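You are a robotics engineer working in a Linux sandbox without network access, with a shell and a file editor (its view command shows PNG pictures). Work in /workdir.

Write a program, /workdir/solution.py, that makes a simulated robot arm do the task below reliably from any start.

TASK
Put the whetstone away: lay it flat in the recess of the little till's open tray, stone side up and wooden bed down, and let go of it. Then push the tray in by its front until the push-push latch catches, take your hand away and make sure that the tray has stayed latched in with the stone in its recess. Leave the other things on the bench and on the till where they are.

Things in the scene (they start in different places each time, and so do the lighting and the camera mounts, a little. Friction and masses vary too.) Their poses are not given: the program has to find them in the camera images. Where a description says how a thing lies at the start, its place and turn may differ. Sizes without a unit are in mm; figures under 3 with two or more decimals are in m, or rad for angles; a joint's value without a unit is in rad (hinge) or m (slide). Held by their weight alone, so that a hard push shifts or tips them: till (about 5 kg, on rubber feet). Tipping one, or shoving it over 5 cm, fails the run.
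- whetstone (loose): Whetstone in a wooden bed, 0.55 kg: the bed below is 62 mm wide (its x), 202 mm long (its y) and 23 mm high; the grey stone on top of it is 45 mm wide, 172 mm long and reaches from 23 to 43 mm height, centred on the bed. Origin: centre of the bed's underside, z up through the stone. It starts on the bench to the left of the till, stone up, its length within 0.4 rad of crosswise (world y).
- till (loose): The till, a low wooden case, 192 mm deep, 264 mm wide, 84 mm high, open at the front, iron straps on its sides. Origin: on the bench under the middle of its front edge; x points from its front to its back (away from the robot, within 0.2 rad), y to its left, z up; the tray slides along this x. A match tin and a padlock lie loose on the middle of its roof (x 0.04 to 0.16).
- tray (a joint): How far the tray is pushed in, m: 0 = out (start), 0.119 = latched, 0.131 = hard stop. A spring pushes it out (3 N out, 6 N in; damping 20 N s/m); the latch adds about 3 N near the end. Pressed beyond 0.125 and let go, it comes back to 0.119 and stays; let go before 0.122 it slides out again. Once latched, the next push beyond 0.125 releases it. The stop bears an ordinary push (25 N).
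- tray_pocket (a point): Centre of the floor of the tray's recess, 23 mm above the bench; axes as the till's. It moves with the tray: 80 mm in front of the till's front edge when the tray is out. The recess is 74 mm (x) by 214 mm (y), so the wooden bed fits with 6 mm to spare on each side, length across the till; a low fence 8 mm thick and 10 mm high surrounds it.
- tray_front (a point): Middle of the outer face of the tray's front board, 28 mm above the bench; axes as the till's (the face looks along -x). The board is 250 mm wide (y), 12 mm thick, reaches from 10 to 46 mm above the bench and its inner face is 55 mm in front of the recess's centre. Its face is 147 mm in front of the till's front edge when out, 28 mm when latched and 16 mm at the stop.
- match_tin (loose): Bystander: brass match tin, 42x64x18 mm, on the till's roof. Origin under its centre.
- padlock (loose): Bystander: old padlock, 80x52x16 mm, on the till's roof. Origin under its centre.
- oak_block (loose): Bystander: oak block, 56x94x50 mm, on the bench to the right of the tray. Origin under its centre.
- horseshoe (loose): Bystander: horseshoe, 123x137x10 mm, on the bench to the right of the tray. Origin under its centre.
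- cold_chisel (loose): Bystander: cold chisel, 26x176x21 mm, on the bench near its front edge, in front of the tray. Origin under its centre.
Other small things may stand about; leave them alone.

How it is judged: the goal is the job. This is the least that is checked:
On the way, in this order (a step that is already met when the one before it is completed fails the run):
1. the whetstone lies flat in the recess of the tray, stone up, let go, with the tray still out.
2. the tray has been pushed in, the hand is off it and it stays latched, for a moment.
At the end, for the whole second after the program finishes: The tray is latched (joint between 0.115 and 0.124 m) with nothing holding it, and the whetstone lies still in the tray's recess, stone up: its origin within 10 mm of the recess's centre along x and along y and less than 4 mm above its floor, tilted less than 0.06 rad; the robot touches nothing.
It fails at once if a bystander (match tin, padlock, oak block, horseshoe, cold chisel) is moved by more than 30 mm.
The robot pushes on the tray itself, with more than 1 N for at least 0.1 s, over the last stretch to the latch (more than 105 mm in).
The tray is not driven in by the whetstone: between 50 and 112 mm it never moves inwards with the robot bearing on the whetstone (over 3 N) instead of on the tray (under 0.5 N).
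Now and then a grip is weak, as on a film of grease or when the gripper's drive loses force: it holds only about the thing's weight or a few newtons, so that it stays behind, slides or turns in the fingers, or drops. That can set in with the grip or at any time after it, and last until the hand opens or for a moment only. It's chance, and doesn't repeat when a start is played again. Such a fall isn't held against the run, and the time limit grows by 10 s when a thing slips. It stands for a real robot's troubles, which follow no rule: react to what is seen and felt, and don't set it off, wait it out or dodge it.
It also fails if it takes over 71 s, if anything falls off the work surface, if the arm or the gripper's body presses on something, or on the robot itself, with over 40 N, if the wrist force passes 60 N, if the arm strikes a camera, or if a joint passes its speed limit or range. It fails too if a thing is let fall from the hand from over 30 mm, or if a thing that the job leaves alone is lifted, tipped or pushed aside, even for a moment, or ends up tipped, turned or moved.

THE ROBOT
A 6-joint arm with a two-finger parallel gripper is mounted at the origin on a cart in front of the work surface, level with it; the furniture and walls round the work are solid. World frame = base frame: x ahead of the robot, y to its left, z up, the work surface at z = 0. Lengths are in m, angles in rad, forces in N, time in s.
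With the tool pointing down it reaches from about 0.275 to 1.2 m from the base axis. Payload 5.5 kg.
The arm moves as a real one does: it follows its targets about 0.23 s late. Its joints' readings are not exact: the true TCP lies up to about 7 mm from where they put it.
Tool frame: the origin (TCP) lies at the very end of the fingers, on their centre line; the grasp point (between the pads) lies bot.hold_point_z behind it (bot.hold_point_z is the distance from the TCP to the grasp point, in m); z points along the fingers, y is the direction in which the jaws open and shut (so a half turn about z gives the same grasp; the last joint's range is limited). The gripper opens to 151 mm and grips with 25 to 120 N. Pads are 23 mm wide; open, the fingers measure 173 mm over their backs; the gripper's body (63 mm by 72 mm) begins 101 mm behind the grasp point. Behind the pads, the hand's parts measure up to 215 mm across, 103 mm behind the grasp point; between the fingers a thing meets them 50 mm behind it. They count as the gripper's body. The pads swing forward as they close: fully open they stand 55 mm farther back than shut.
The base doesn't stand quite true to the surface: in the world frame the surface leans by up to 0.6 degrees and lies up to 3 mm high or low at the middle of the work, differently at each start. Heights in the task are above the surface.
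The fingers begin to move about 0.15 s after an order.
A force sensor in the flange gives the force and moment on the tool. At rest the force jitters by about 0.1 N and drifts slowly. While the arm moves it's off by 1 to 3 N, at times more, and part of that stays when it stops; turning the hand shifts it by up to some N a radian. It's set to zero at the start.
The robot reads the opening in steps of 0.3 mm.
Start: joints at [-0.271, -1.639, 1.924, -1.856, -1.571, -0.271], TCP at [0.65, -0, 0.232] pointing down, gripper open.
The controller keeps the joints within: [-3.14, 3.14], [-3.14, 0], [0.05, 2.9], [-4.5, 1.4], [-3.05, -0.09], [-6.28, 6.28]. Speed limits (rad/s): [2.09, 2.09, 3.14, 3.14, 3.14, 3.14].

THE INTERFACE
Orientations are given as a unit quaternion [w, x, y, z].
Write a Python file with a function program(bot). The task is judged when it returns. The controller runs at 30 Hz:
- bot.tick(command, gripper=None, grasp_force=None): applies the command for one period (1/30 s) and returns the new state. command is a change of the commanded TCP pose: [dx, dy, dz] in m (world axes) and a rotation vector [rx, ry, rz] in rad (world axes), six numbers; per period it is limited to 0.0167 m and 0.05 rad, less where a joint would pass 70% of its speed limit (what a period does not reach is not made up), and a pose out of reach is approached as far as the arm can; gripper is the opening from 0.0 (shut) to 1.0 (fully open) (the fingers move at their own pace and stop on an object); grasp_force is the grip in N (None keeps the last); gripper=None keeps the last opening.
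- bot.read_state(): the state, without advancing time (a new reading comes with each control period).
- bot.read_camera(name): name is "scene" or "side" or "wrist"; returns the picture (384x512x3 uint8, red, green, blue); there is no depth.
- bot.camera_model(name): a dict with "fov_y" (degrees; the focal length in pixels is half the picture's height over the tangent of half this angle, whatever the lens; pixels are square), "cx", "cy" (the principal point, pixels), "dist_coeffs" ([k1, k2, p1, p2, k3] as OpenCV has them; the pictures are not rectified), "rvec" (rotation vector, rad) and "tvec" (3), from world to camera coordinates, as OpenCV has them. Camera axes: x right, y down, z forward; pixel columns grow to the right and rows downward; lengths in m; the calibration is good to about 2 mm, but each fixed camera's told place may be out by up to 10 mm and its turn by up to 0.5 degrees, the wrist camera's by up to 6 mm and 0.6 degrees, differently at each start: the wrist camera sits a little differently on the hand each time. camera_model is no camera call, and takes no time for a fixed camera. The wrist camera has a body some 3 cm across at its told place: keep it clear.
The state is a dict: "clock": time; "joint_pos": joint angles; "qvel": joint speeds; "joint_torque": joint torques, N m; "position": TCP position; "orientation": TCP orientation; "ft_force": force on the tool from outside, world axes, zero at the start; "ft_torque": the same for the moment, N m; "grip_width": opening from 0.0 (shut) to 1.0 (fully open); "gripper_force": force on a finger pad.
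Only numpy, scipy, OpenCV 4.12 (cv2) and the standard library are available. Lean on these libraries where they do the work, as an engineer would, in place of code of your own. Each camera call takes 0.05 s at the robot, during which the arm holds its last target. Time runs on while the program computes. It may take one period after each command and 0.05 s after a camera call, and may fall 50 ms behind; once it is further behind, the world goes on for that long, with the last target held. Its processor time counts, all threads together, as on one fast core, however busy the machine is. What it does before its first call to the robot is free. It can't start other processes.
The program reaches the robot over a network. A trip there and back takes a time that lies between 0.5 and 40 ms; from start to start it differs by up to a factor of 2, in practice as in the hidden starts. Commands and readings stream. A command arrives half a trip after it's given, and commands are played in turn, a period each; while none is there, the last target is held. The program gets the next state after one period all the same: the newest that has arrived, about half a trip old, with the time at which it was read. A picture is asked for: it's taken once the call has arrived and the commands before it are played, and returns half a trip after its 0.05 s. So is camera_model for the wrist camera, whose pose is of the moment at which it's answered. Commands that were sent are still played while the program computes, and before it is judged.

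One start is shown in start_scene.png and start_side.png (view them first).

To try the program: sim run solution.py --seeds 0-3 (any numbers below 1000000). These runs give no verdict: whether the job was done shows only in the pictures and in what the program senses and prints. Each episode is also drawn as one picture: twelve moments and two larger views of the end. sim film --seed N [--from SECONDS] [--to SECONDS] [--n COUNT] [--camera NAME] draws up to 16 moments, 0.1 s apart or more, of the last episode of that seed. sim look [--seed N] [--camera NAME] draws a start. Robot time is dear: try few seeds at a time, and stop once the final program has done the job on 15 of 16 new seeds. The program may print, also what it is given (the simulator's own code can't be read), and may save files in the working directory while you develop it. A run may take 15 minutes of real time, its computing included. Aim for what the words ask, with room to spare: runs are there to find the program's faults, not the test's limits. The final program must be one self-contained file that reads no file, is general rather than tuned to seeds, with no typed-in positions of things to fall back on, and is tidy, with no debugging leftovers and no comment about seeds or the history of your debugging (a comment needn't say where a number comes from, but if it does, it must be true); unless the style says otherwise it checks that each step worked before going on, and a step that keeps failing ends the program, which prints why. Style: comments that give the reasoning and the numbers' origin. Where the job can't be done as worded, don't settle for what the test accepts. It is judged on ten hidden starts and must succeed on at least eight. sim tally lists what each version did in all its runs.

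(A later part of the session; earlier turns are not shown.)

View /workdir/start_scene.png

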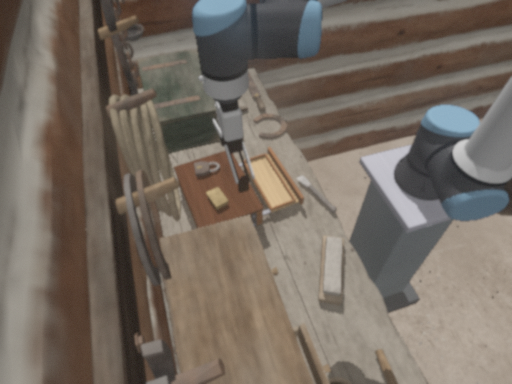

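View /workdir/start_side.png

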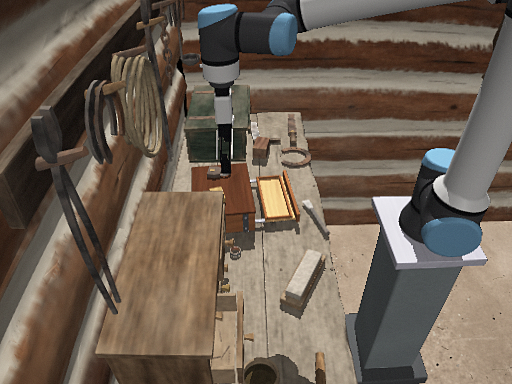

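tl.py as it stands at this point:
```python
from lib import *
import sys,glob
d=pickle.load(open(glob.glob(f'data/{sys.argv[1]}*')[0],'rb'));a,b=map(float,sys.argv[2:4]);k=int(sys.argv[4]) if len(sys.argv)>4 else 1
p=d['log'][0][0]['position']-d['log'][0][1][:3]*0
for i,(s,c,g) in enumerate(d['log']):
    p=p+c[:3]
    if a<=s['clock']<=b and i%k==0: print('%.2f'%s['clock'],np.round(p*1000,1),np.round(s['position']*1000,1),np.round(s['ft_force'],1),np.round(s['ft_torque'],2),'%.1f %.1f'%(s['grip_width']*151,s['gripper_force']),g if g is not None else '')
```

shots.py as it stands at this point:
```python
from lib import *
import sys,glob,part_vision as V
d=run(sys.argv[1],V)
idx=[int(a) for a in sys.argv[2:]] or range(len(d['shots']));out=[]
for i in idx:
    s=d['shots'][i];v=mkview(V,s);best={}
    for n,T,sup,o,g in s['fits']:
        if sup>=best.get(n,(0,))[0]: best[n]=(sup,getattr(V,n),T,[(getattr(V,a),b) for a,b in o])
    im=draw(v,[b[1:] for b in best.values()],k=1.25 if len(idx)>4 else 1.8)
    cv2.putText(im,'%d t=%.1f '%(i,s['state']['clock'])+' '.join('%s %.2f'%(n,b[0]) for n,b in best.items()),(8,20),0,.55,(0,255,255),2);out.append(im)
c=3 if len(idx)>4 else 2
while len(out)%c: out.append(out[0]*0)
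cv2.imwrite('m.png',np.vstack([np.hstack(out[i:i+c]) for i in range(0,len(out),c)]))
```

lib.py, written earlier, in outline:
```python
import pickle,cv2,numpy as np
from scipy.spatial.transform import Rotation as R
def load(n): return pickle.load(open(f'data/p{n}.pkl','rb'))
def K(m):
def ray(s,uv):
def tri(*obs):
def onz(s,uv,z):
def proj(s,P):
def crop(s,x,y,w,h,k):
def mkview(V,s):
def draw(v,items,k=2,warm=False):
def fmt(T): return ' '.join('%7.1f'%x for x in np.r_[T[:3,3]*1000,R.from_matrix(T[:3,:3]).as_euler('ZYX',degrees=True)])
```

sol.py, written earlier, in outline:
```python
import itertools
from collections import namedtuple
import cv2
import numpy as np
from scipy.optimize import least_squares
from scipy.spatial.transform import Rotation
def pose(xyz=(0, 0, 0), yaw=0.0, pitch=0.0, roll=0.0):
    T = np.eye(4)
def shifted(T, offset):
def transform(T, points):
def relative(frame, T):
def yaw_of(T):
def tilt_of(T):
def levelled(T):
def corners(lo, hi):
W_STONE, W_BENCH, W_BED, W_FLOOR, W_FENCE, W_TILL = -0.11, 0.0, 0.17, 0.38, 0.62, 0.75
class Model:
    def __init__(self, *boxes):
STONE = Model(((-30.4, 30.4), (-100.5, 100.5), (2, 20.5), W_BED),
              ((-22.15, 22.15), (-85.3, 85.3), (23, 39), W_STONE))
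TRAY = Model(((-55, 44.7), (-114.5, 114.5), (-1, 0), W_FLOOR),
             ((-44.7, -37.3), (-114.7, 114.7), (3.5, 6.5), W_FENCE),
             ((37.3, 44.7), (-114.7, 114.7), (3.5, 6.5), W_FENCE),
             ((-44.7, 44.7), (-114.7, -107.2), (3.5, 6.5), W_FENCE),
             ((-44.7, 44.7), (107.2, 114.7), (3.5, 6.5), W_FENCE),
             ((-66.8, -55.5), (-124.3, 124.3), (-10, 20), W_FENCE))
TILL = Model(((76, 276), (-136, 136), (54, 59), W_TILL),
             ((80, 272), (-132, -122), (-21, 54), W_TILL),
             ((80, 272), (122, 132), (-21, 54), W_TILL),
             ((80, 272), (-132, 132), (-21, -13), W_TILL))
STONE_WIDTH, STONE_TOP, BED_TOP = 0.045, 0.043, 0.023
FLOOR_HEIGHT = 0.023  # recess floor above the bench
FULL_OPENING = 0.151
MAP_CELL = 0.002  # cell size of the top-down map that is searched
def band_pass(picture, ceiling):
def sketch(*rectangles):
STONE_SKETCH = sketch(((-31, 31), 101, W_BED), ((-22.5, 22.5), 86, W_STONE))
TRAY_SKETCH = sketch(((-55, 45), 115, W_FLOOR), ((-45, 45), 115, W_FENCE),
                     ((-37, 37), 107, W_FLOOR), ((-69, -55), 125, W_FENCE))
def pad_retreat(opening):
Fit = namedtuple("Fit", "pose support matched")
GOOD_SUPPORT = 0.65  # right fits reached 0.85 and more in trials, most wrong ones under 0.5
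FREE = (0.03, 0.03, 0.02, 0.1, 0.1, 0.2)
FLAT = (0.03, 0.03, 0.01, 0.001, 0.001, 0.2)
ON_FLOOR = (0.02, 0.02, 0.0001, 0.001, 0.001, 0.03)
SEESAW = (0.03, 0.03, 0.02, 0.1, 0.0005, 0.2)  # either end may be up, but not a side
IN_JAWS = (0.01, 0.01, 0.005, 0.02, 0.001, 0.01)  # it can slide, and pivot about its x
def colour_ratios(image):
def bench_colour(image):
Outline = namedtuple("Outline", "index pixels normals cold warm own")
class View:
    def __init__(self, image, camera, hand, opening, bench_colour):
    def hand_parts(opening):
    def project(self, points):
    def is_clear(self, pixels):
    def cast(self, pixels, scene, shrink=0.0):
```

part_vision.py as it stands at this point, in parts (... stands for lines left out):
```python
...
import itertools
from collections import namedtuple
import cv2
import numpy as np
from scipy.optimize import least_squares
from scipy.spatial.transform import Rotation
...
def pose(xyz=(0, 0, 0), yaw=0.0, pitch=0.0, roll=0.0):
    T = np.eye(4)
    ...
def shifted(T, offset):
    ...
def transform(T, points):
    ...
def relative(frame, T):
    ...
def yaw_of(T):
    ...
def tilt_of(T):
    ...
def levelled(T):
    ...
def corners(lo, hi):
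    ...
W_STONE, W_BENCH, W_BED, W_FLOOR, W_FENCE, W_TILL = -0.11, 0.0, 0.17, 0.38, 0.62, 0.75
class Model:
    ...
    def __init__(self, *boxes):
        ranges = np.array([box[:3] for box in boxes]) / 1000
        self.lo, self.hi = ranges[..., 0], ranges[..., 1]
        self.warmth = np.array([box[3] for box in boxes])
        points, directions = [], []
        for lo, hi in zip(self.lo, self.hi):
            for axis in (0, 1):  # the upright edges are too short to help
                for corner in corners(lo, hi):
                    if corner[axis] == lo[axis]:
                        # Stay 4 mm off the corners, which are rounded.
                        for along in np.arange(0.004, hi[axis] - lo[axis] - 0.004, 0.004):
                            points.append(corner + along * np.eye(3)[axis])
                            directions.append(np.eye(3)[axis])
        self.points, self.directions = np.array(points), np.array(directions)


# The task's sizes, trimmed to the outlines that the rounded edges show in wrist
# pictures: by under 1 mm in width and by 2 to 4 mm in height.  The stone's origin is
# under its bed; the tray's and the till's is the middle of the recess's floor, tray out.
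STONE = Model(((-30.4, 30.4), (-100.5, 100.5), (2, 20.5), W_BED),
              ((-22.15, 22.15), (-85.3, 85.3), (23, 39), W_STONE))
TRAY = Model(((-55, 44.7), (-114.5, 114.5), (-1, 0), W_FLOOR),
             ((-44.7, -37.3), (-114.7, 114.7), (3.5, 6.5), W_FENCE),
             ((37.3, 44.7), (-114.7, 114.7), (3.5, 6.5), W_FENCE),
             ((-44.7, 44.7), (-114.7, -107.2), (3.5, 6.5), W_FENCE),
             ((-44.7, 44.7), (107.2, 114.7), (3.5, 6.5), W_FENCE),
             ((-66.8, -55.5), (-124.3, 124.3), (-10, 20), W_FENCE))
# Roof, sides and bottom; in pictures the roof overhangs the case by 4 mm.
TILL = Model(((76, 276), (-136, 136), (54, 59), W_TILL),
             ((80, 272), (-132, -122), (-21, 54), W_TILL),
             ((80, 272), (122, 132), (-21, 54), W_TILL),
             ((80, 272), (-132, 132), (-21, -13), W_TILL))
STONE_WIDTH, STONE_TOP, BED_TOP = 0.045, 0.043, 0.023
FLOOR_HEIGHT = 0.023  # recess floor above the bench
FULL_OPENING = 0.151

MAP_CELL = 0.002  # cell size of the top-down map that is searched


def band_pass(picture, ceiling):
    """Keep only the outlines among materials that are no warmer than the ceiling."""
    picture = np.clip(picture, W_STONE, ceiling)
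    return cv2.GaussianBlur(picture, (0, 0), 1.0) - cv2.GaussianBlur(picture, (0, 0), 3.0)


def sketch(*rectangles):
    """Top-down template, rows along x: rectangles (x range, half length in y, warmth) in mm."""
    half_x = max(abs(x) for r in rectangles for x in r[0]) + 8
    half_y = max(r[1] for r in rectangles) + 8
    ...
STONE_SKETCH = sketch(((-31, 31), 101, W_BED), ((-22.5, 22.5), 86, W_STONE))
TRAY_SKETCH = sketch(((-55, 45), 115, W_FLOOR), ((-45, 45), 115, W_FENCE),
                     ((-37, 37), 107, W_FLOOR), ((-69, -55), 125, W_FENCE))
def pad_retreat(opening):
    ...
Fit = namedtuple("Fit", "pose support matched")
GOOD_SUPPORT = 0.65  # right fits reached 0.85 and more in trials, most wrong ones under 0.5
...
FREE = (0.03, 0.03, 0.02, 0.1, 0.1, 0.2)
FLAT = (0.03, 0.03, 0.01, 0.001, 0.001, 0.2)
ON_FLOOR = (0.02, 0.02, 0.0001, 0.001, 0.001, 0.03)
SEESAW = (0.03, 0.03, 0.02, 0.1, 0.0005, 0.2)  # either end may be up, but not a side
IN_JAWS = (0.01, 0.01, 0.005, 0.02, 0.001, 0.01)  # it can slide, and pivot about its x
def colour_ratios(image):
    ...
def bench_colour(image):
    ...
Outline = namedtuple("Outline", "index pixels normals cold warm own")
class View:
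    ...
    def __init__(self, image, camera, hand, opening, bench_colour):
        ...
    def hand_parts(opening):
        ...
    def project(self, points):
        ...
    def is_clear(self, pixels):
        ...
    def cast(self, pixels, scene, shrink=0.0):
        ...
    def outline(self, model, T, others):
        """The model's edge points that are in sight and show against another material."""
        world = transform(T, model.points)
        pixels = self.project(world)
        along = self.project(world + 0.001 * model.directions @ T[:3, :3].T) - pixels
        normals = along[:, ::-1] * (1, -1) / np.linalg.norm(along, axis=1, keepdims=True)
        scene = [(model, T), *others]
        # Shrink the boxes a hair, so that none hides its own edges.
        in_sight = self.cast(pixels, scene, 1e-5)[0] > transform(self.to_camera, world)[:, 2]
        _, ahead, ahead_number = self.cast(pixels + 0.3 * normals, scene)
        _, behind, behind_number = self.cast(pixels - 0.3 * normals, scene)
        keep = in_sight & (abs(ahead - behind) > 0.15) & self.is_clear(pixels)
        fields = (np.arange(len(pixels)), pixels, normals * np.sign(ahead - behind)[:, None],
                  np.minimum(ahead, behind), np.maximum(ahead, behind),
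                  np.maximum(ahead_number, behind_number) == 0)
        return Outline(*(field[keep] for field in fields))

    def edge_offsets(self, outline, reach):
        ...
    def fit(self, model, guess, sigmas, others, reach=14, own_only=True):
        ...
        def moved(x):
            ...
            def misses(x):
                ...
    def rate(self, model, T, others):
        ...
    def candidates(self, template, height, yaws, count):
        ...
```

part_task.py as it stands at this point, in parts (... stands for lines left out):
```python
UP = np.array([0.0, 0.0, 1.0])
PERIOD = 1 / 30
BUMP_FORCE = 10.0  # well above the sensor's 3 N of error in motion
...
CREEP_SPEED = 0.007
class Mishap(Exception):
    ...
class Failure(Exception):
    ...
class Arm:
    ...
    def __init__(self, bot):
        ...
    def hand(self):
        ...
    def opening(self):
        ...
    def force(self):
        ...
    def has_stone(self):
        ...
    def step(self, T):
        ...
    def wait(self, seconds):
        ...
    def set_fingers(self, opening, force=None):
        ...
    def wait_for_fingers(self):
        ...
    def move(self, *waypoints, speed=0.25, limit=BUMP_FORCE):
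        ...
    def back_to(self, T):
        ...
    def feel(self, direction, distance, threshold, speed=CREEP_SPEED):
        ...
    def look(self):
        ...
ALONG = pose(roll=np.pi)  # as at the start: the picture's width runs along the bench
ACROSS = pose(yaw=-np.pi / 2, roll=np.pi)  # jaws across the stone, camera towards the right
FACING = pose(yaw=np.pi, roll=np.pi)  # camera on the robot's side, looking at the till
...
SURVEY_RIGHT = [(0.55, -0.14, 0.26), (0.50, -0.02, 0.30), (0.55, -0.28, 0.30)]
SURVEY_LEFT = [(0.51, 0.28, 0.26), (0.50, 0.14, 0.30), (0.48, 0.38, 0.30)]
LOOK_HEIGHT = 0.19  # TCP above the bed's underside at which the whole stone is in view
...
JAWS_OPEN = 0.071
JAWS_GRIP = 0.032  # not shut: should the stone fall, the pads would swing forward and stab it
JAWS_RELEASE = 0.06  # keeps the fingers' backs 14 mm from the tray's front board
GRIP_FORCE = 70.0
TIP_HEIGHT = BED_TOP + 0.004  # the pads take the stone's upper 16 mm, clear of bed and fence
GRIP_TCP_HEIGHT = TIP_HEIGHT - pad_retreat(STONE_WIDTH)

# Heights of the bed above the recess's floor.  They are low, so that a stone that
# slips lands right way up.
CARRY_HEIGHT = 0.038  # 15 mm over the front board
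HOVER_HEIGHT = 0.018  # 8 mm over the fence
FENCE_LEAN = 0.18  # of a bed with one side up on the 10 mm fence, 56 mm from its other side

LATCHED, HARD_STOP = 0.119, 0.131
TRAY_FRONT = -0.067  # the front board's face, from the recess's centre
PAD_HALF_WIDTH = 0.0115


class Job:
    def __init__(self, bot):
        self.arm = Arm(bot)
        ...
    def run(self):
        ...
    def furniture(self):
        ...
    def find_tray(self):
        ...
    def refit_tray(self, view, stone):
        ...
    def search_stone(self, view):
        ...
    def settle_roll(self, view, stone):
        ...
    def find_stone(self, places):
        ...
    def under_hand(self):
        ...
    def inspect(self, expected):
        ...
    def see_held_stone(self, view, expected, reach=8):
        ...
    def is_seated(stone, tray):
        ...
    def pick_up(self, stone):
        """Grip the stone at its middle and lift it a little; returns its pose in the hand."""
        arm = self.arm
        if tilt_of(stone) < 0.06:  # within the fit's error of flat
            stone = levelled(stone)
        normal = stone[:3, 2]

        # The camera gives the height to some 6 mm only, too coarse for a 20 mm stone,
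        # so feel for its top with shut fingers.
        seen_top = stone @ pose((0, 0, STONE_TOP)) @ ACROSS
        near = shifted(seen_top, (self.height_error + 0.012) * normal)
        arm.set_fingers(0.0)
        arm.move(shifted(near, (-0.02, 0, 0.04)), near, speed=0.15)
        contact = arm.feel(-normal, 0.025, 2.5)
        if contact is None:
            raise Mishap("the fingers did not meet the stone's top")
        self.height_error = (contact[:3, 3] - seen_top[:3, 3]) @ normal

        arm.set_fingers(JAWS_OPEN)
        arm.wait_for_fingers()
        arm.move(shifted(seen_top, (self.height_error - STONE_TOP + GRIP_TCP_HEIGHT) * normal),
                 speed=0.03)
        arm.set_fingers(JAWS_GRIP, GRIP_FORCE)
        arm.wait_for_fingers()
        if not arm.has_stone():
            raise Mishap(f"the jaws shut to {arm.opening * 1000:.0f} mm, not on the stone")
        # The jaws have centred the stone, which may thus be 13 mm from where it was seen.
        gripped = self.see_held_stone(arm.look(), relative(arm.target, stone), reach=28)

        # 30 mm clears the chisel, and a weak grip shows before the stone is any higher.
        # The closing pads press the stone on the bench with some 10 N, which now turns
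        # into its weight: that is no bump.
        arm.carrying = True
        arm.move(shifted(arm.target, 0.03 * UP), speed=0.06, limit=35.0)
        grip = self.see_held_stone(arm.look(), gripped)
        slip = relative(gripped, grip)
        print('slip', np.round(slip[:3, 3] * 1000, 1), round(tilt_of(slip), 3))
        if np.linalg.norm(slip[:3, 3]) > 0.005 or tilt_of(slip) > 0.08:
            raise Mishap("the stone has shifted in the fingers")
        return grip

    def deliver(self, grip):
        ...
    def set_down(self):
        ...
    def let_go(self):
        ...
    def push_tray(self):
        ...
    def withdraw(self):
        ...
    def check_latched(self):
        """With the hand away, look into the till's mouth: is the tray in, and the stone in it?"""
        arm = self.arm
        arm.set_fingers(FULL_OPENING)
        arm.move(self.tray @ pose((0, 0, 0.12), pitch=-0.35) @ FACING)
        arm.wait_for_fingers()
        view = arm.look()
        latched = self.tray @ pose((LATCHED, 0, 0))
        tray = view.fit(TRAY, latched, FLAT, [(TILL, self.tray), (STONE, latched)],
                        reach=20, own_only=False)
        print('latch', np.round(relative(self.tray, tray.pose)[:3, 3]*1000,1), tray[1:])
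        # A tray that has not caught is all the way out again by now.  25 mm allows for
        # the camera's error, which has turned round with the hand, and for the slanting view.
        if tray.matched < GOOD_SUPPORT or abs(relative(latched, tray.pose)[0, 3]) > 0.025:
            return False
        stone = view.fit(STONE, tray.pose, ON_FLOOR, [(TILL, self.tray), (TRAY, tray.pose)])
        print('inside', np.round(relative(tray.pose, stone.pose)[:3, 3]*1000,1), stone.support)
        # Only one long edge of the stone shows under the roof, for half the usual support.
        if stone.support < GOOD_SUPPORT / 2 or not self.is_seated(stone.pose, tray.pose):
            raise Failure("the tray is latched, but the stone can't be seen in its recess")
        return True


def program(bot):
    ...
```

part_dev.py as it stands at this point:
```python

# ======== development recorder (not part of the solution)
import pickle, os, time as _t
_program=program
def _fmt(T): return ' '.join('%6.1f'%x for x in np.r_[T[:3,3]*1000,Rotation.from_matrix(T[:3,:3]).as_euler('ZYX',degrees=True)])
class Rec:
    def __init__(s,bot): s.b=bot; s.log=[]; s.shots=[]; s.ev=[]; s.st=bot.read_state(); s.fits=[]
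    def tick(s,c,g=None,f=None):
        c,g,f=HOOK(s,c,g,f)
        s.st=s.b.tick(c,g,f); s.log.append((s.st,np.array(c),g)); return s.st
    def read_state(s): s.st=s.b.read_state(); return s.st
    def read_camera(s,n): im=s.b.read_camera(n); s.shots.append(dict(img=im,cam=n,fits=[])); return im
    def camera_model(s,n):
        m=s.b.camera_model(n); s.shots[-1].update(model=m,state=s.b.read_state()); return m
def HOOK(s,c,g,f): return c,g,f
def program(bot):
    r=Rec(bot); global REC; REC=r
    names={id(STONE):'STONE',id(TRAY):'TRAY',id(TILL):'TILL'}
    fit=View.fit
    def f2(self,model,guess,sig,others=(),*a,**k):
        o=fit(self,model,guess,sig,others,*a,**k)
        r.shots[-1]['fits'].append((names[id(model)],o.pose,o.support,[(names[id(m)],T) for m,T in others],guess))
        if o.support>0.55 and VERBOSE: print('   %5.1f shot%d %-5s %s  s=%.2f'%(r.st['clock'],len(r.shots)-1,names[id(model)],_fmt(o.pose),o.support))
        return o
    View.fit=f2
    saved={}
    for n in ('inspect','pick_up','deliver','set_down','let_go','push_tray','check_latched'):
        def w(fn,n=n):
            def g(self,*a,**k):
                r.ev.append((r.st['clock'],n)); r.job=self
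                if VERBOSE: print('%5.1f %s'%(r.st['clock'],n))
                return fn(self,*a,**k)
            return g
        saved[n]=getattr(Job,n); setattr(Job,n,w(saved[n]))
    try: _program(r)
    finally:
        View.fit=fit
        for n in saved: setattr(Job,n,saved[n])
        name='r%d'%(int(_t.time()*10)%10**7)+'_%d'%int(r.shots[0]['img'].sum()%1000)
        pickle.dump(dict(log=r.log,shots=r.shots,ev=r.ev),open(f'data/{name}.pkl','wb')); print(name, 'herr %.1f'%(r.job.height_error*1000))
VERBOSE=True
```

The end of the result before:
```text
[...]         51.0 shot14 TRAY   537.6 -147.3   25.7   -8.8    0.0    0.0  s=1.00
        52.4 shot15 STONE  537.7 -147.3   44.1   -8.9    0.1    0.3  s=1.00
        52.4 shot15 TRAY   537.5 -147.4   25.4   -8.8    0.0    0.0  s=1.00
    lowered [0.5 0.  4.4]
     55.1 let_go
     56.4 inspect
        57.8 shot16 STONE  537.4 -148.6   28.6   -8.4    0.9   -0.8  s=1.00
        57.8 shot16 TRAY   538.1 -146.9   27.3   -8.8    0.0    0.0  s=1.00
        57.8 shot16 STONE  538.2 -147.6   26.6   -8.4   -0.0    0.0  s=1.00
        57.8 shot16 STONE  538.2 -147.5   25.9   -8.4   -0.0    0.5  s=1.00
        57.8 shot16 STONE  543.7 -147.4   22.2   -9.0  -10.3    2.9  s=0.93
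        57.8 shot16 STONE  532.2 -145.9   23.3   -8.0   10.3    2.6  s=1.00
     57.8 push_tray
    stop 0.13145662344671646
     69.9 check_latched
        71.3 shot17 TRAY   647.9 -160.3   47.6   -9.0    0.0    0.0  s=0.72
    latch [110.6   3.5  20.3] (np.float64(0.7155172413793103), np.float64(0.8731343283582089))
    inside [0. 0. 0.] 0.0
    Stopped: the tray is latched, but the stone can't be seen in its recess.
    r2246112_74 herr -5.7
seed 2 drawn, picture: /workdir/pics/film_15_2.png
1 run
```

```bash
cd /workdir; python3 tl.py r2244935 12.2 13.6 2; python3 tl.py r2246112 12.7 17.9 3; python3 shots.py r2246112 3 4 8 9 10 11 12 16 17
```

View /workdir/m.png

```text
12.25 [487.9 306.   26.7] [487.9 306.   26.7] [ 4.  -1.8 -0. ] [-0.09 -0.24 -0.14] 69.5 0.0 
12.32 [487.9 306.   26.7] [487.9 306.1  26.7] [ 3.7 -1.8 -0. ] [-0.11 -0.24 -0.15] 59.3 0.0 
12.38 [487.9 306.   26.7] [487.9 306.   26.7] [ 3.7 -2.2  0.5] [-0.11 -0.25 -0.14] 48.6 0.0 
12.45 [487.9 306.   26.7] [488.7 306.2  27.5] [ 1.2 -2.9 14.4] [-0.37  1.24 -0.13] 42.4 71.5 
12.52 [487.9 306.   26.7] [488.7 306.2  27.5] [ 0.2 -3.7 15. ] [-0.76  1.32 -0.12] 42.4 71.5 
12.58 [487.9 306.   26.7] [488.7 306.2  27.5] [ 0.5 -3.6 15.1] [-0.74  1.33 -0.11] 42.4 71.5 
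12.70 [487.9 306.   28.2] [488.5 306.2  27.2] [ 6.4 -1.4 -0.4] [ 0.05 -1.32 -0.1 ] 44.3 25.3 
12.77 [487.9 306.   32. ] [488.3 306.1  27.1] [ 5.2 -2.  -0.9] [-0.   -0.96 -0.12] 44.6 14.1 
12.83 [487.9 306.   37.3] [488.  306.   27.9] [ 5.6 -2.  -1.7] [-0.15 -0.96 -0.13] 44.6 13.2 
12.90 [487.9 306.   43.2] [488. 306.  30.] [ 4.9 -1.9 -2.4] [-0.16 -0.94 -0.14] 44.6 12.5 
12.97 [487.9 306.   48.9] [487.9 306.   33.3] [ 4.8 -2.7 -1.9] [-0.16 -0.86 -0.14] 44.6 11.4 
13.03 [487.9 306.   53.6] [488.  306.   37.7] [ 4.1 -2.4 -1.3] [-0.17 -0.65 -0.14] 44.6 9.9 
13.10 [487.9 306.   56.3] [488.  306.1  42.6] [ 3.8 -0.9 -1.5] [-0.13 -0.44 -0.14] 44.6 7.9 
13.17 [487.9 306.   56.7] [488.4 306.1  47.3] [ 4.2 -1.1  0. ] [-0.12 -0.51 -0.13] 36.6 0.2 
13.23 [487.9 306.   71.7] [488.1 306.1  51. ] [ 3.3 -1.6 -1.9] [-0.1  -0.28 -0.14] 32.0 0.0 
13.30 [487.9 306.   71.7] [487.8 306.   56.3] [ 3.  -1.3 -0.9] [-0.11 -0.18 -0.15] 32.0 0.0 
13.37 [487.9 306.   71.7] [488.1 306.1  62. ] [ 3.9 -1.4  0.4] [-0.13 -0.21 -0.15] 32.0 0.0 
13.43 [487.9 306.   71.7] [488.2 306.1  66.1] [ 3.8 -2.   0.7] [-0.12 -0.2  -0.16] 32.0 0.0 
13.50 [487.9 306.   71.7] [488.2 306.1  68.5] [ 3.7 -2.   0.2] [-0.11 -0.2  -0.14] 32.0 0.0 
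13.57 [487.9 306.   71.7] [488.1 306.1  69.9] [ 3.2 -1.9  0.5] [-0.1  -0.19 -0.15] 32.0 0.0 
12.71 [541.  351.2  26.9] [541.1 351.2  27. ] [-2.  -1.2  0.3] [ 0.03 -0.03  0.03] 64.6 0.0 
12.81 [541.  351.2  26.9] [541.  351.2  26.9] [-2.2 -1.1  0.3] [0.05 0.01 0.01] 48.6 0.0 
12.91 [541.  351.2  26.9] [541.8 351.4  27.7] [-3.5 -1.4 11.8] [-0.23  0.87  0.01] 42.4 73.1 
13.01 [541.  351.2  26.9] [541.8 351.4  27.7] [-3.5 -1.4 11.6] [-0.24  0.85  0.03] 42.4 73.1 
13.17 [541.  351.2  30. ] [541.8 351.4  27.7] [ 0.5 -0.  -0.4] [ 0.32 -1.02  0.05] 42.7 63.2 
13.27 [541.  351.2  37.5] [541.  351.1  28. ] [-2.2 -0.1 -3.7] [ 0.07 -0.05  0.01] 43.7 41.8 
13.37 [541.  351.2  46.4] [540.7 351.   31.5] [-1.9 -0.8 -3.7] [ 0.03 -0.16  0.03] 43.7 38.1 
13.47 [541.  351.2  53.8] [540.6 351.   37.6] [-2.3 -0.7 -4.9] [ 0.09 -0.01  0.01] 41.5 77.5 
13.57 [541.  351.2  56.9] [540.7 351.1  44.8] [-2.7 -0.3 -4.8] [ 0.09 -0.04  0.01] 41.5 77.5 
13.67 [541.  351.2  56.9] [540.8 351.1  50.8] [-1.9 -1.1 -4. ] [ 0.09 -0.04  0.02] 41.5 77.5 
13.77 [541.  351.2  56.9] [540.8 351.1  54.1] [-2.  -0.6 -5.1] [ 0.09 -0.05  0.01] 41.5 77.5 
13.87 [541.  351.2  56.9] [540.7 351.1  55.5] [-1.9 -1.  -5. ] [ 0.09 -0.04  0.  ] 41.5 77.5 
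13.97 [541.  351.2  56.9] [540.7 351.1  56.1] [-2.  -0.8 -4.5] [ 0.08 -0.04  0.02] 41.5 77.5 
14.07 [541.  351.2  56.9] [540.6 351.   56.3] [-1.9 -0.9 -4.8] [ 0.08 -0.03  0.01] 41.5 77.5 
14.17 [541.  351.2  56.9] [540.7 351.   56.5] [-2.  -0.9 -4.9] [ 0.1  -0.03  0.  ] 41.5 77.5 
14.27 [541.  351.2  56.9] [540.6 351.   56.5] [-2.2 -0.6 -4.9] [ 0.1  -0.04  0.02] 41.5 77.5 
14.42 [541.  351.2  56.9] [540.6 351.   56.5] [-1.7 -0.6 -5.1] [ 0.09 -0.04  0.02] 41.5 77.5 
14.52 [541.  351.2  56.9] [540.6 351.   56.5] [-2.  -0.8 -5.2] [ 0.08 -0.05  0.02] 41.5 77.5 
14.62 [541.  351.2  56.9] [540.6 351.   56.6] [-2.1 -0.6 -4.8] [ 0.1  -0.04  0.03] 41.5 77.5 
14.72 [541.  351.2  56.9] [540.6 351.1  56.5] [-1.6 -0.7 -5.1] [ 0.1  -0.03  0.01] 41.5 77.5 
14.82 [541.  351.2  56.9] [540.6 351.   56.5] [-2.1 -0.9 -5. ] [ 0.11 -0.03  0.02] 41.5 77.5 
14.92 [541.  351.2  56.3] [540.6 351.   56.5] [-2.2 -0.8 -5.1] [ 0.09 -0.04  0.03] 41.5 77.5 
15.02 [541.  351.2  55.3] [540.7 351.1  56.4] [-2.3 -0.8 -4.9] [ 0.12 -0.03  0.02] 41.5 77.5 
15.12 [541.  351.2  54.3] [540.7 351.   55.7] [-2.6 -0.5 -4.5] [ 0.09 -0.05  0.  ] 41.5 77.5 
15.22 [541.  351.2  53.3] [540.6 351.   54.9] [-2.1 -0.7 -4.8] [ 0.08 -0.02  0.01] 41.5 77.5 
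15.32 [541.  351.2  52.3] [540.6 351.   54. ] [-2.5 -0.6 -4.2] [ 0.08 -0.05  0.01] 41.5 77.5 
15.42 [541.  351.2  51.3] [540.6 351.   53. ] [-1.9 -0.8 -4.3] [ 0.09 -0.03  0.01] 41.5 77.5 
15.52 [541.  351.2  50.3] [540.6 351.   52. ] [-2.4 -0.9 -3.8] [ 0.08 -0.03  0.02] 41.5 77.5 
15.62 [541.  351.2  49.3] [540.6 351.   51. ] [-2.3 -0.7 -3.9] [ 0.09 -0.02  0.01] 41.5 77.5 
15.72 [541.  351.2  48.3] [540.6 351.   50.1] [-1.9 -1.  -4.1] [ 0.09 -0.03  0.03] 41.5 77.5 
15.82 [541.  351.2  47.3] [540.6 351.   49. ] [-2.3 -0.4 -4. ] [ 0.1  -0.04  0.01] 41.5 77.5 
15.92 [541.  351.2  46.3] [540.7 351.1  48.1] [-2.6  0.  -4. ] [ 0.08 -0.03  0.02] 41.5 77.5 
16.02 [541.  351.2  45.3] [540.6 351.   47. ] [-2.1 -1.3 -3.4] [ 0.09 -0.03  0.04] 41.5 77.5 
16.12 [541.  351.2  44.3] [540.6 351.   46. ] [-2.5 -0.7 -3.8] [ 0.09 -0.03  0.02] 41.5 77.5 
16.22 [541.  351.2  43.3] [540.6 351.   45. ] [-2.2 -1.  -3.9] [ 0.1  -0.03  0.  ] 41.5 77.5 
16.32 [541.  351.2  42.3] [540.6 351.   44. ] [-2.2 -0.8 -4.1] [ 0.1  -0.03  0.02] 41.5 77.5 
16.42 [541.  351.2  41.3] [540.6 351.   43. ] [-2.1 -0.9 -3.9] [ 0.08 -0.03  0.02] 41.5 77.5 
16.52 [541.  351.2  40.3] [540.7 351.   42.1] [-2.  -1.1 -4.1] [ 0.1  -0.02  0.  ] 41.5 77.5 
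16.62 [541.  351.2  39.3] [540.6 351.   41. ] [-2.8 -0.6 -4.6] [ 0.08 -0.01  0.01] 41.5 77.5 
16.72 [541.  351.2  38.3] [540.6 351.   40.1] [-2.2 -1.  -4.3] [ 0.1  -0.04  0.01] 41.5 77.5 
16.82 [541.  351.2  37.3] [540.6 351.   39. ] [-2.6 -1.3 -4.2] [ 0.1  -0.03  0.02] 41.5 77.5 
16.92 [541.  351.2  36.3] [540.6 351.   38. ] [-2.  -1.4 -3.8] [ 0.09 -0.03  0.02] 41.5 77.5 
17.02 [541.  351.2  35.3] [540.6 351.   37. ] [-1.7 -0.9 -4.3] [ 0.09 -0.03  0.03] 41.5 77.5 
17.12 [541.  351.2  34.3] [540.6 351.   36.1] [-2.1 -0.3 -4.4] [ 0.09 -0.04 -0.01] 41.5 77.5 
17.22 [541.  351.2  33.3] [540.6 351.1  35.1] [-2.4 -0.6 -4.4] [ 0.1  -0.04  0.03] 41.5 77.5 
17.32 [541.  351.2  32.3] [540.6 351.   34. ] [-2.2 -0.5 -4.2] [ 0.1  -0.02  0.01] 41.5 77.5 
17.42 [541.  351.2  31.3] [540.6 351.   33.1] [-2.4 -0.4 -3.9] [ 0.15 -0.    0.03] 41.5 77.6 
17.52 [541.  351.2  33. ] [541.2 351.2  32.7] [-5.8 -2.1 12. ] [-0.47  1.15 -0.02] 41.5 79.4 
17.62 [541.  351.2  33. ] [541.4 351.3  32.8] [-2.5 -0.9  2.9] [ 0.02 -0.16 -0.02] 41.5 78.4 
17.72 [541.  351.2  33. ] [541.3 351.2  32.9] [-1.3 -0.7 -0.8] [ 0.12 -0.49  0.04] 41.5 78.0 
17.82 [541.  351.2  33. ] [541.1 351.2  32.9] [-1.1 -0.9 -1.8] [ 0.11 -0.38  0.02] 41.5 77.9
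```

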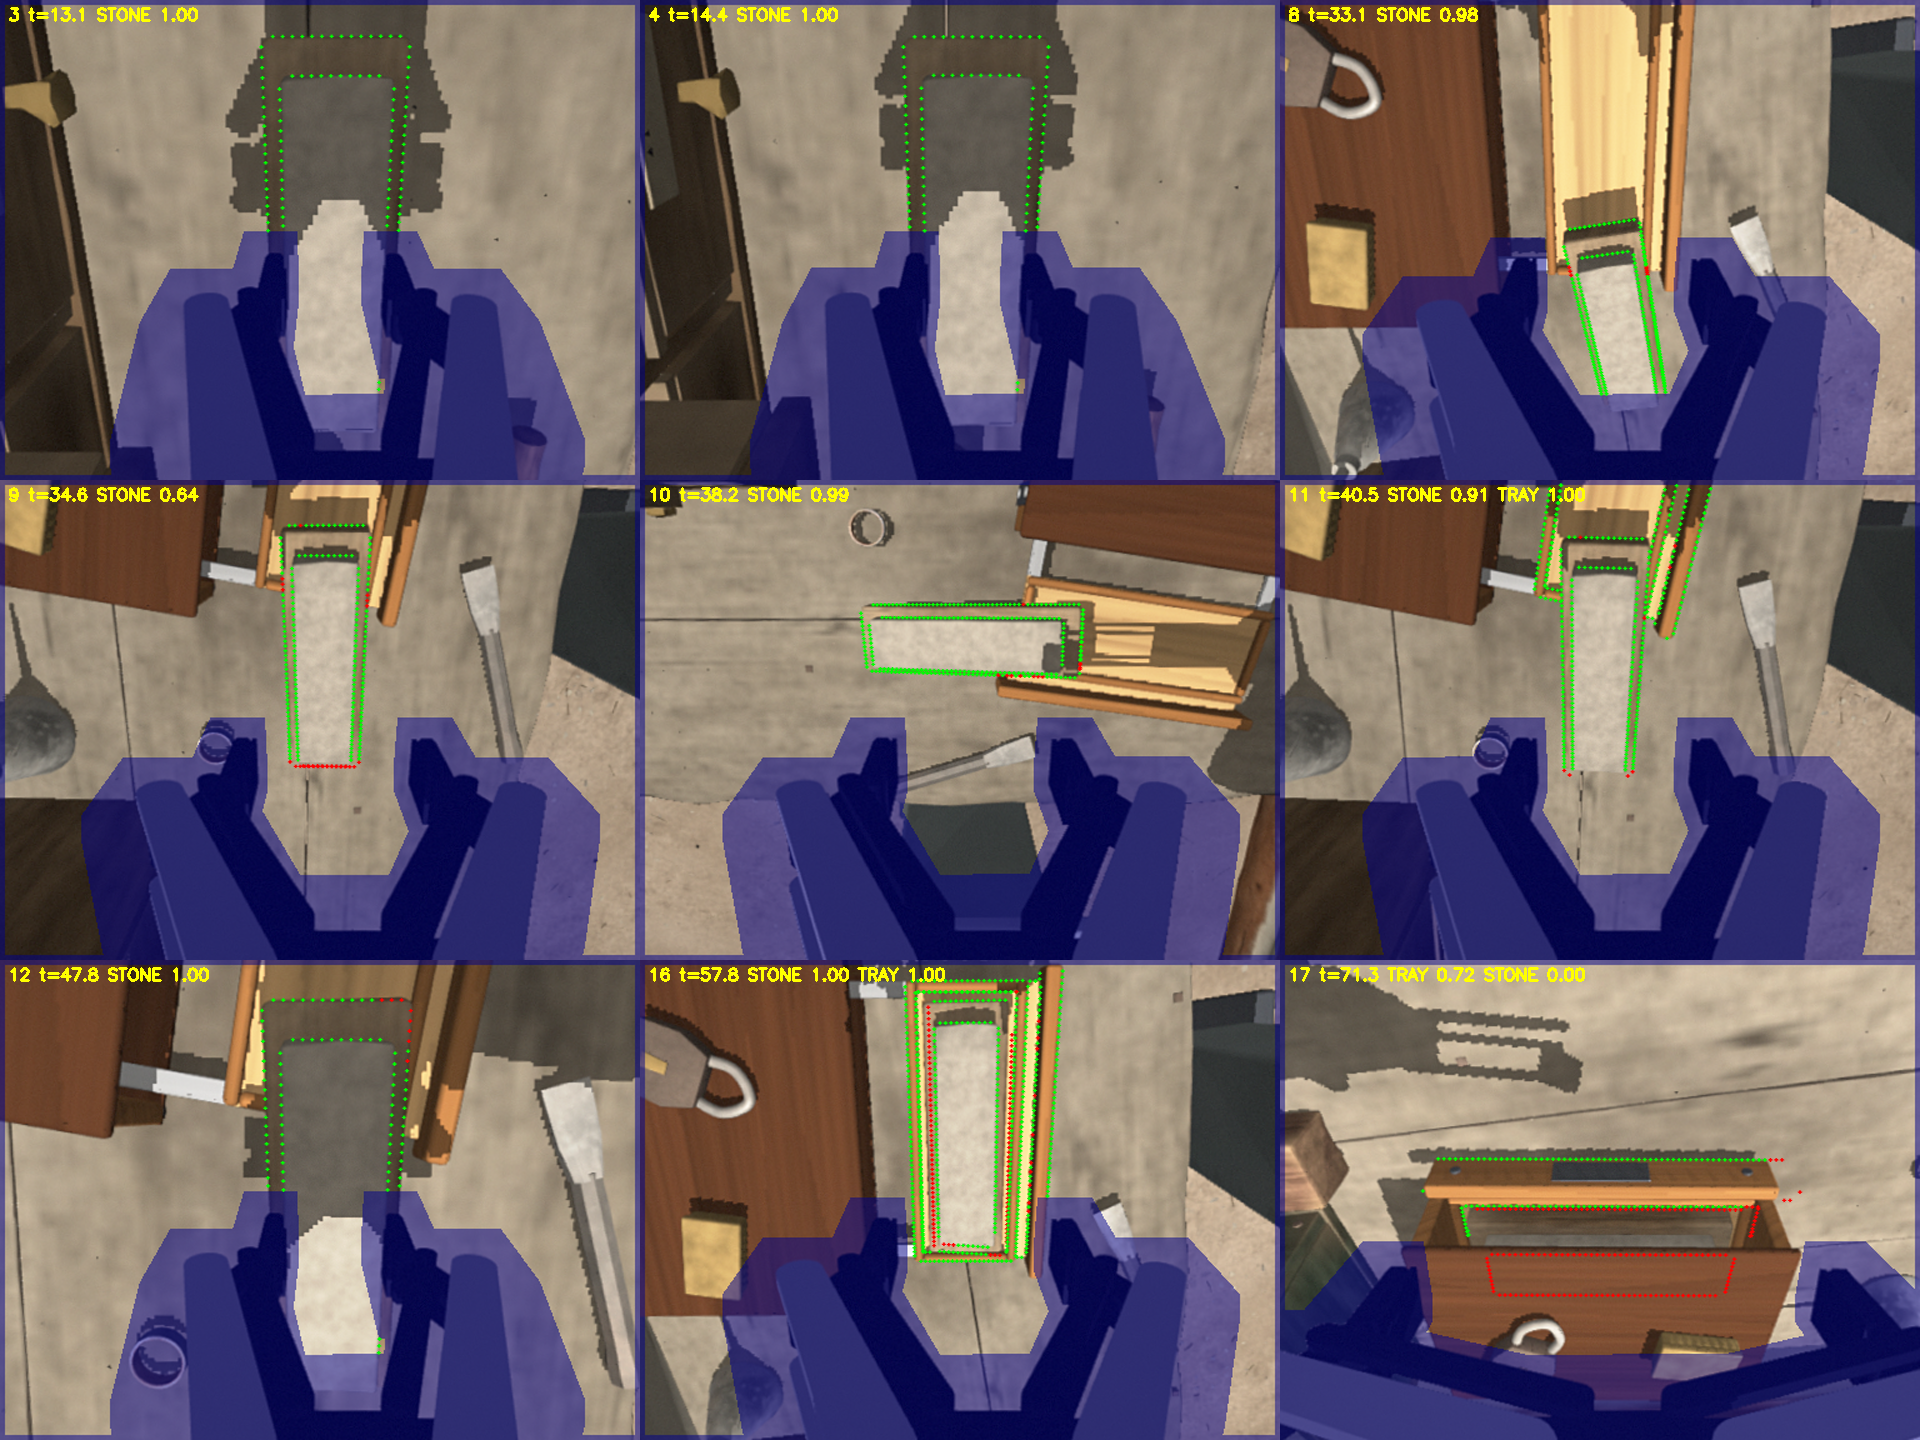

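```bash
cd /workdir; python3 - <<'E'
s=open('part_vision.py').read()
def rep(a,b):
    global s
    assert s.count(a)==1,a
    s=s.replace(a,b)
def between(a,b,new):
    global s
    i=s.index(a);j=s.index(b,i);s=s[:i]+new+s[j:]
rep("        ranges = np.array([box[:3]","        self.boxes = boxes\n        ranges = np.array([box[:3]")
between("STONE_WIDTH, STONE_TOP","\nMAP_CELL",'''STONE_WIDTH, STONE_TOP, BED_TOP = 0.045, 0.043, 0.023
FLOOR_HEIGHT = 0.023  # recess floor above the bench
TRAY_FRONT = -0.067  # the front board's face, from the recess's centre
LATCHED, HARD_STOP = 0.119, 0.131
FULL_OPENING = 0.151
PAD_HALF_WIDTH = 0.0115

# The till with its tray latched; the origin has gone in with the recess.
SHUT_TILL = Model(*TRAY.boxes,
                  *((np.subtract(x, LATCHED * 1000), *rest) for x, *rest in TILL.boxes))
''')
rep('''        keep = in_sight & (abs(ahead - behind) > 0.15) & self.is_clear(pixels)
''','''        # A strip under 2 pixels wide is lost in the blur.
        broad = (self.cast(pixels + 2 * normals, scene)[1] == ahead) \\
            & (self.cast(pixels - 2 * normals, scene)[1] == behind)
        keep = in_sight & broad & (abs(ahead - behind) > 0.15) & self.is_clear(pixels)
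''')
open('part_vision.py','w').write(s)
s=open('part_task.py').read()
between("\nLATCHED, HARD_STOP","\n\nclass Job","")
between("        latched = self.tray @","\n\ndef program",'''        latched = self.tray @ pose((LATCHED, 0, 0))
        till = view.fit(SHUT_TILL, latched, FLAT, [(STONE, latched)], reach=20, own_only=False)
        print('latch', np.round(relative(self.tray, till.pose)[:3, 3]*1000,1), till[1:])
        # A tray that has not caught is all the way out again by now, and fits no shut till.
        # 20 mm allows for the camera's error, which has turned round with the hand.
        if till.matched < GOOD_SUPPORT or np.linalg.norm(till.pose[:3, 3] - latched[:3, 3]) > 0.02:
            return False
        # Only the near side of the stone shows under the roof, for half the usual support.
        stone = view.fit(STONE, till.pose, ON_FLOOR, [(SHUT_TILL, till.pose)])
        print('inside', np.round(relative(till.pose, stone.pose)[:3, 3]*1000,1), stone.support)
        if stone.support < GOOD_SUPPORT / 2 or not self.is_seated(stone.pose, till.pose):
            raise Failure("the tray is latched, but the stone can't be seen in its recess")
        return True
''')
rep('''            raise Mishap("the stone has shifted in the fingers")
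''','''            raise Mishap("the stone has shifted in the fingers")
        if arm.state["gripper_force"] < GRIP_FORCE / 2:
            raise Mishap("the grip has gone weak")
''')
open('part_task.py','w').write(s)
s=open('part_dev.py').read()
rep("id(TILL):'TILL'","id(TILL):'TILL',id(SHUT_TILL):'SHUT_TILL'")
open('part_dev.py','w').write(s)
E
cat part_vision.py part_task.py > sol.py; cat > t4.py <<'E'
from lib import *
import sol as V,sys
class A: pass
def best(s,n): return max([f for f in s['fits'] if f[0]==n],key=lambda f:f[2])[1]
out=[];ofit=V.View.fit
def f2(self,m,g,s,o,**k):
    f=ofit(self,m,g,s,o,**k)
    if m is V.SHUT_TILL: out.append(draw(self,[(m,f.pose,o)],1.8)[200:560])
    return f
V.View.fit=f2
for r in ('r2239530','r2240638','r2241394','r2241978','r2244935','r2246112'):
    S=run(r,V)['shots'];J=V.Job.__new__(V.Job);J.arm=A();J.tray=best(S[-2],'TRAY')
    v=mkview(V,S[-1]);J.arm.set_fingers=J.arm.move=J.arm.wait_for_fingers=lambda *a:0;J.arm.look=lambda:v;print(J.check_latched())
cv2.imwrite('m.png',np.vstack([np.hstack(out[i:i+2]) for i in (0,2,4)]))
J.tray=best(S[0],'TRAY')
for i in (8,9,10,11):
    v=mkview(V,S[i]);st=J.search_stone(v);print(i,fmt(st),v.rate(V.STONE,st,J.furniture())[1:])
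E
python3 t4.py; python3 t3.py 2>&1| grep -E "look|rel|Error"
time (for s in $(seq 40 200); do f=$(sim look --seed $s --camera wrist | awk '{print $2}'); mv $f data/w$s.png; done)
```

View /workdir/m.png

```text
latch [106.1 -16.4  14.9] (np.float64(0.7854166666666667), np.float64(0.8605769230769231))
False
latch [118.8  -1.9   2.4] (np.float64(0.9168928086838535), np.float64(0.6708074534161491))
inside [ 1. -0.  0.] 0.5
True
latch [119.8  -4.7   3. ] (np.float64(0.9618188129121833), np.float64(0.7401129943502824))
inside [ 2. -0.  0.] 0.5
True
latch [115.4  -2.    3.8] (np.float64(0.819991789819376), np.float64(0.7960199004975125))
inside [-1.  0. -0.] 0.5
True
latch [109.4   1.7  10.9] (np.float64(0.6543081543081544), np.float64(0.8469387755102041))
inside [-1.2  0.  -0. ] 0.4878048780487805
True
latch [126.   -3.1   3.3] (np.float64(0.6230769230769231), np.float64(0.7017543859649122))
inside [-1.9 -0.  -0. ] 0.5
True
8   543.0    12.7    30.6     1.0     2.5   -11.2 (np.float64(0.9816753926701571), np.float64(0.9700854700854701))
9   542.0    14.0    30.6     1.2     1.3   -11.6 (np.float64(0.8951942740286298), np.float64(0.9509803921568627))
10   540.9     4.0    29.0     2.0    -0.4   -14.1 (np.float64(0.9933774834437086), np.float64(0.9915966386554622))
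11   542.0    14.1    29.9     0.9     1.1   -11.2 (np.float64(0.8982617586912065), np.float64(0.9607843137254902))
     rel True    -3.9     2.0    47.1    -0.0     0.1     1.7
     rel True     0.3    -0.6    22.9    -0.2     0.1     1.9
  look 7 True     0.9    -1.6    -0.5    -0.3    -0.1     0.0 True
     rel True     0.5     0.6    43.7    -0.0     0.1     1.3
     rel True    -0.0    -0.1    20.3    -0.1     0.1     1.7
  look 7 True     0.7    -0.6    -1.8    -0.1    -0.1    -0.0 True
     rel True    -1.8    -3.6    45.2    -0.0     0.1     1.1
     rel True     0.3    -0.2    24.2    -0.3     0.1     1.3
  look 7 True     1.4    -0.6    -0.8    -0.5    -0.0    -0.0 True
     rel True     0.5     4.1    43.9    -0.2     0.1     0.9
     rel True    -0.4    -0.9    20.5    -0.0     0.1     1.2
  look 7 True     0.4    -1.4    -1.7    -0.1    -0.0     0.0 True
     rel True    -4.4     2.1    46.3     0.1     0.1     1.4
     rel True    -4.4     1.7    17.2     0.6     8.5     5.8
  look 7 True    -3.7    -1.7    -0.5     0.5    -0.0     0.0 True
  look 8 True    -3.3    -1.6     5.1     0.3    -0.0    -0.0 False
     rel True     6.5     1.2    43.5    -0.0     0.1     1.7
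  look 6 True     9.7     0.6     3.9     0.2   -10.4    -0.9 False
  look 7 True     9.5     1.0     3.2     0.1   -10.4    -0.2 False
  look 8 True     9.0     1.0     3.6     0.1   -10.4    -0.5 False
  look 11 True     6.6     1.4     1.8    -0.4   -10.4     0.4 False

real	6m50.513s
user	0m4.727s
sys	0m1.143s
```

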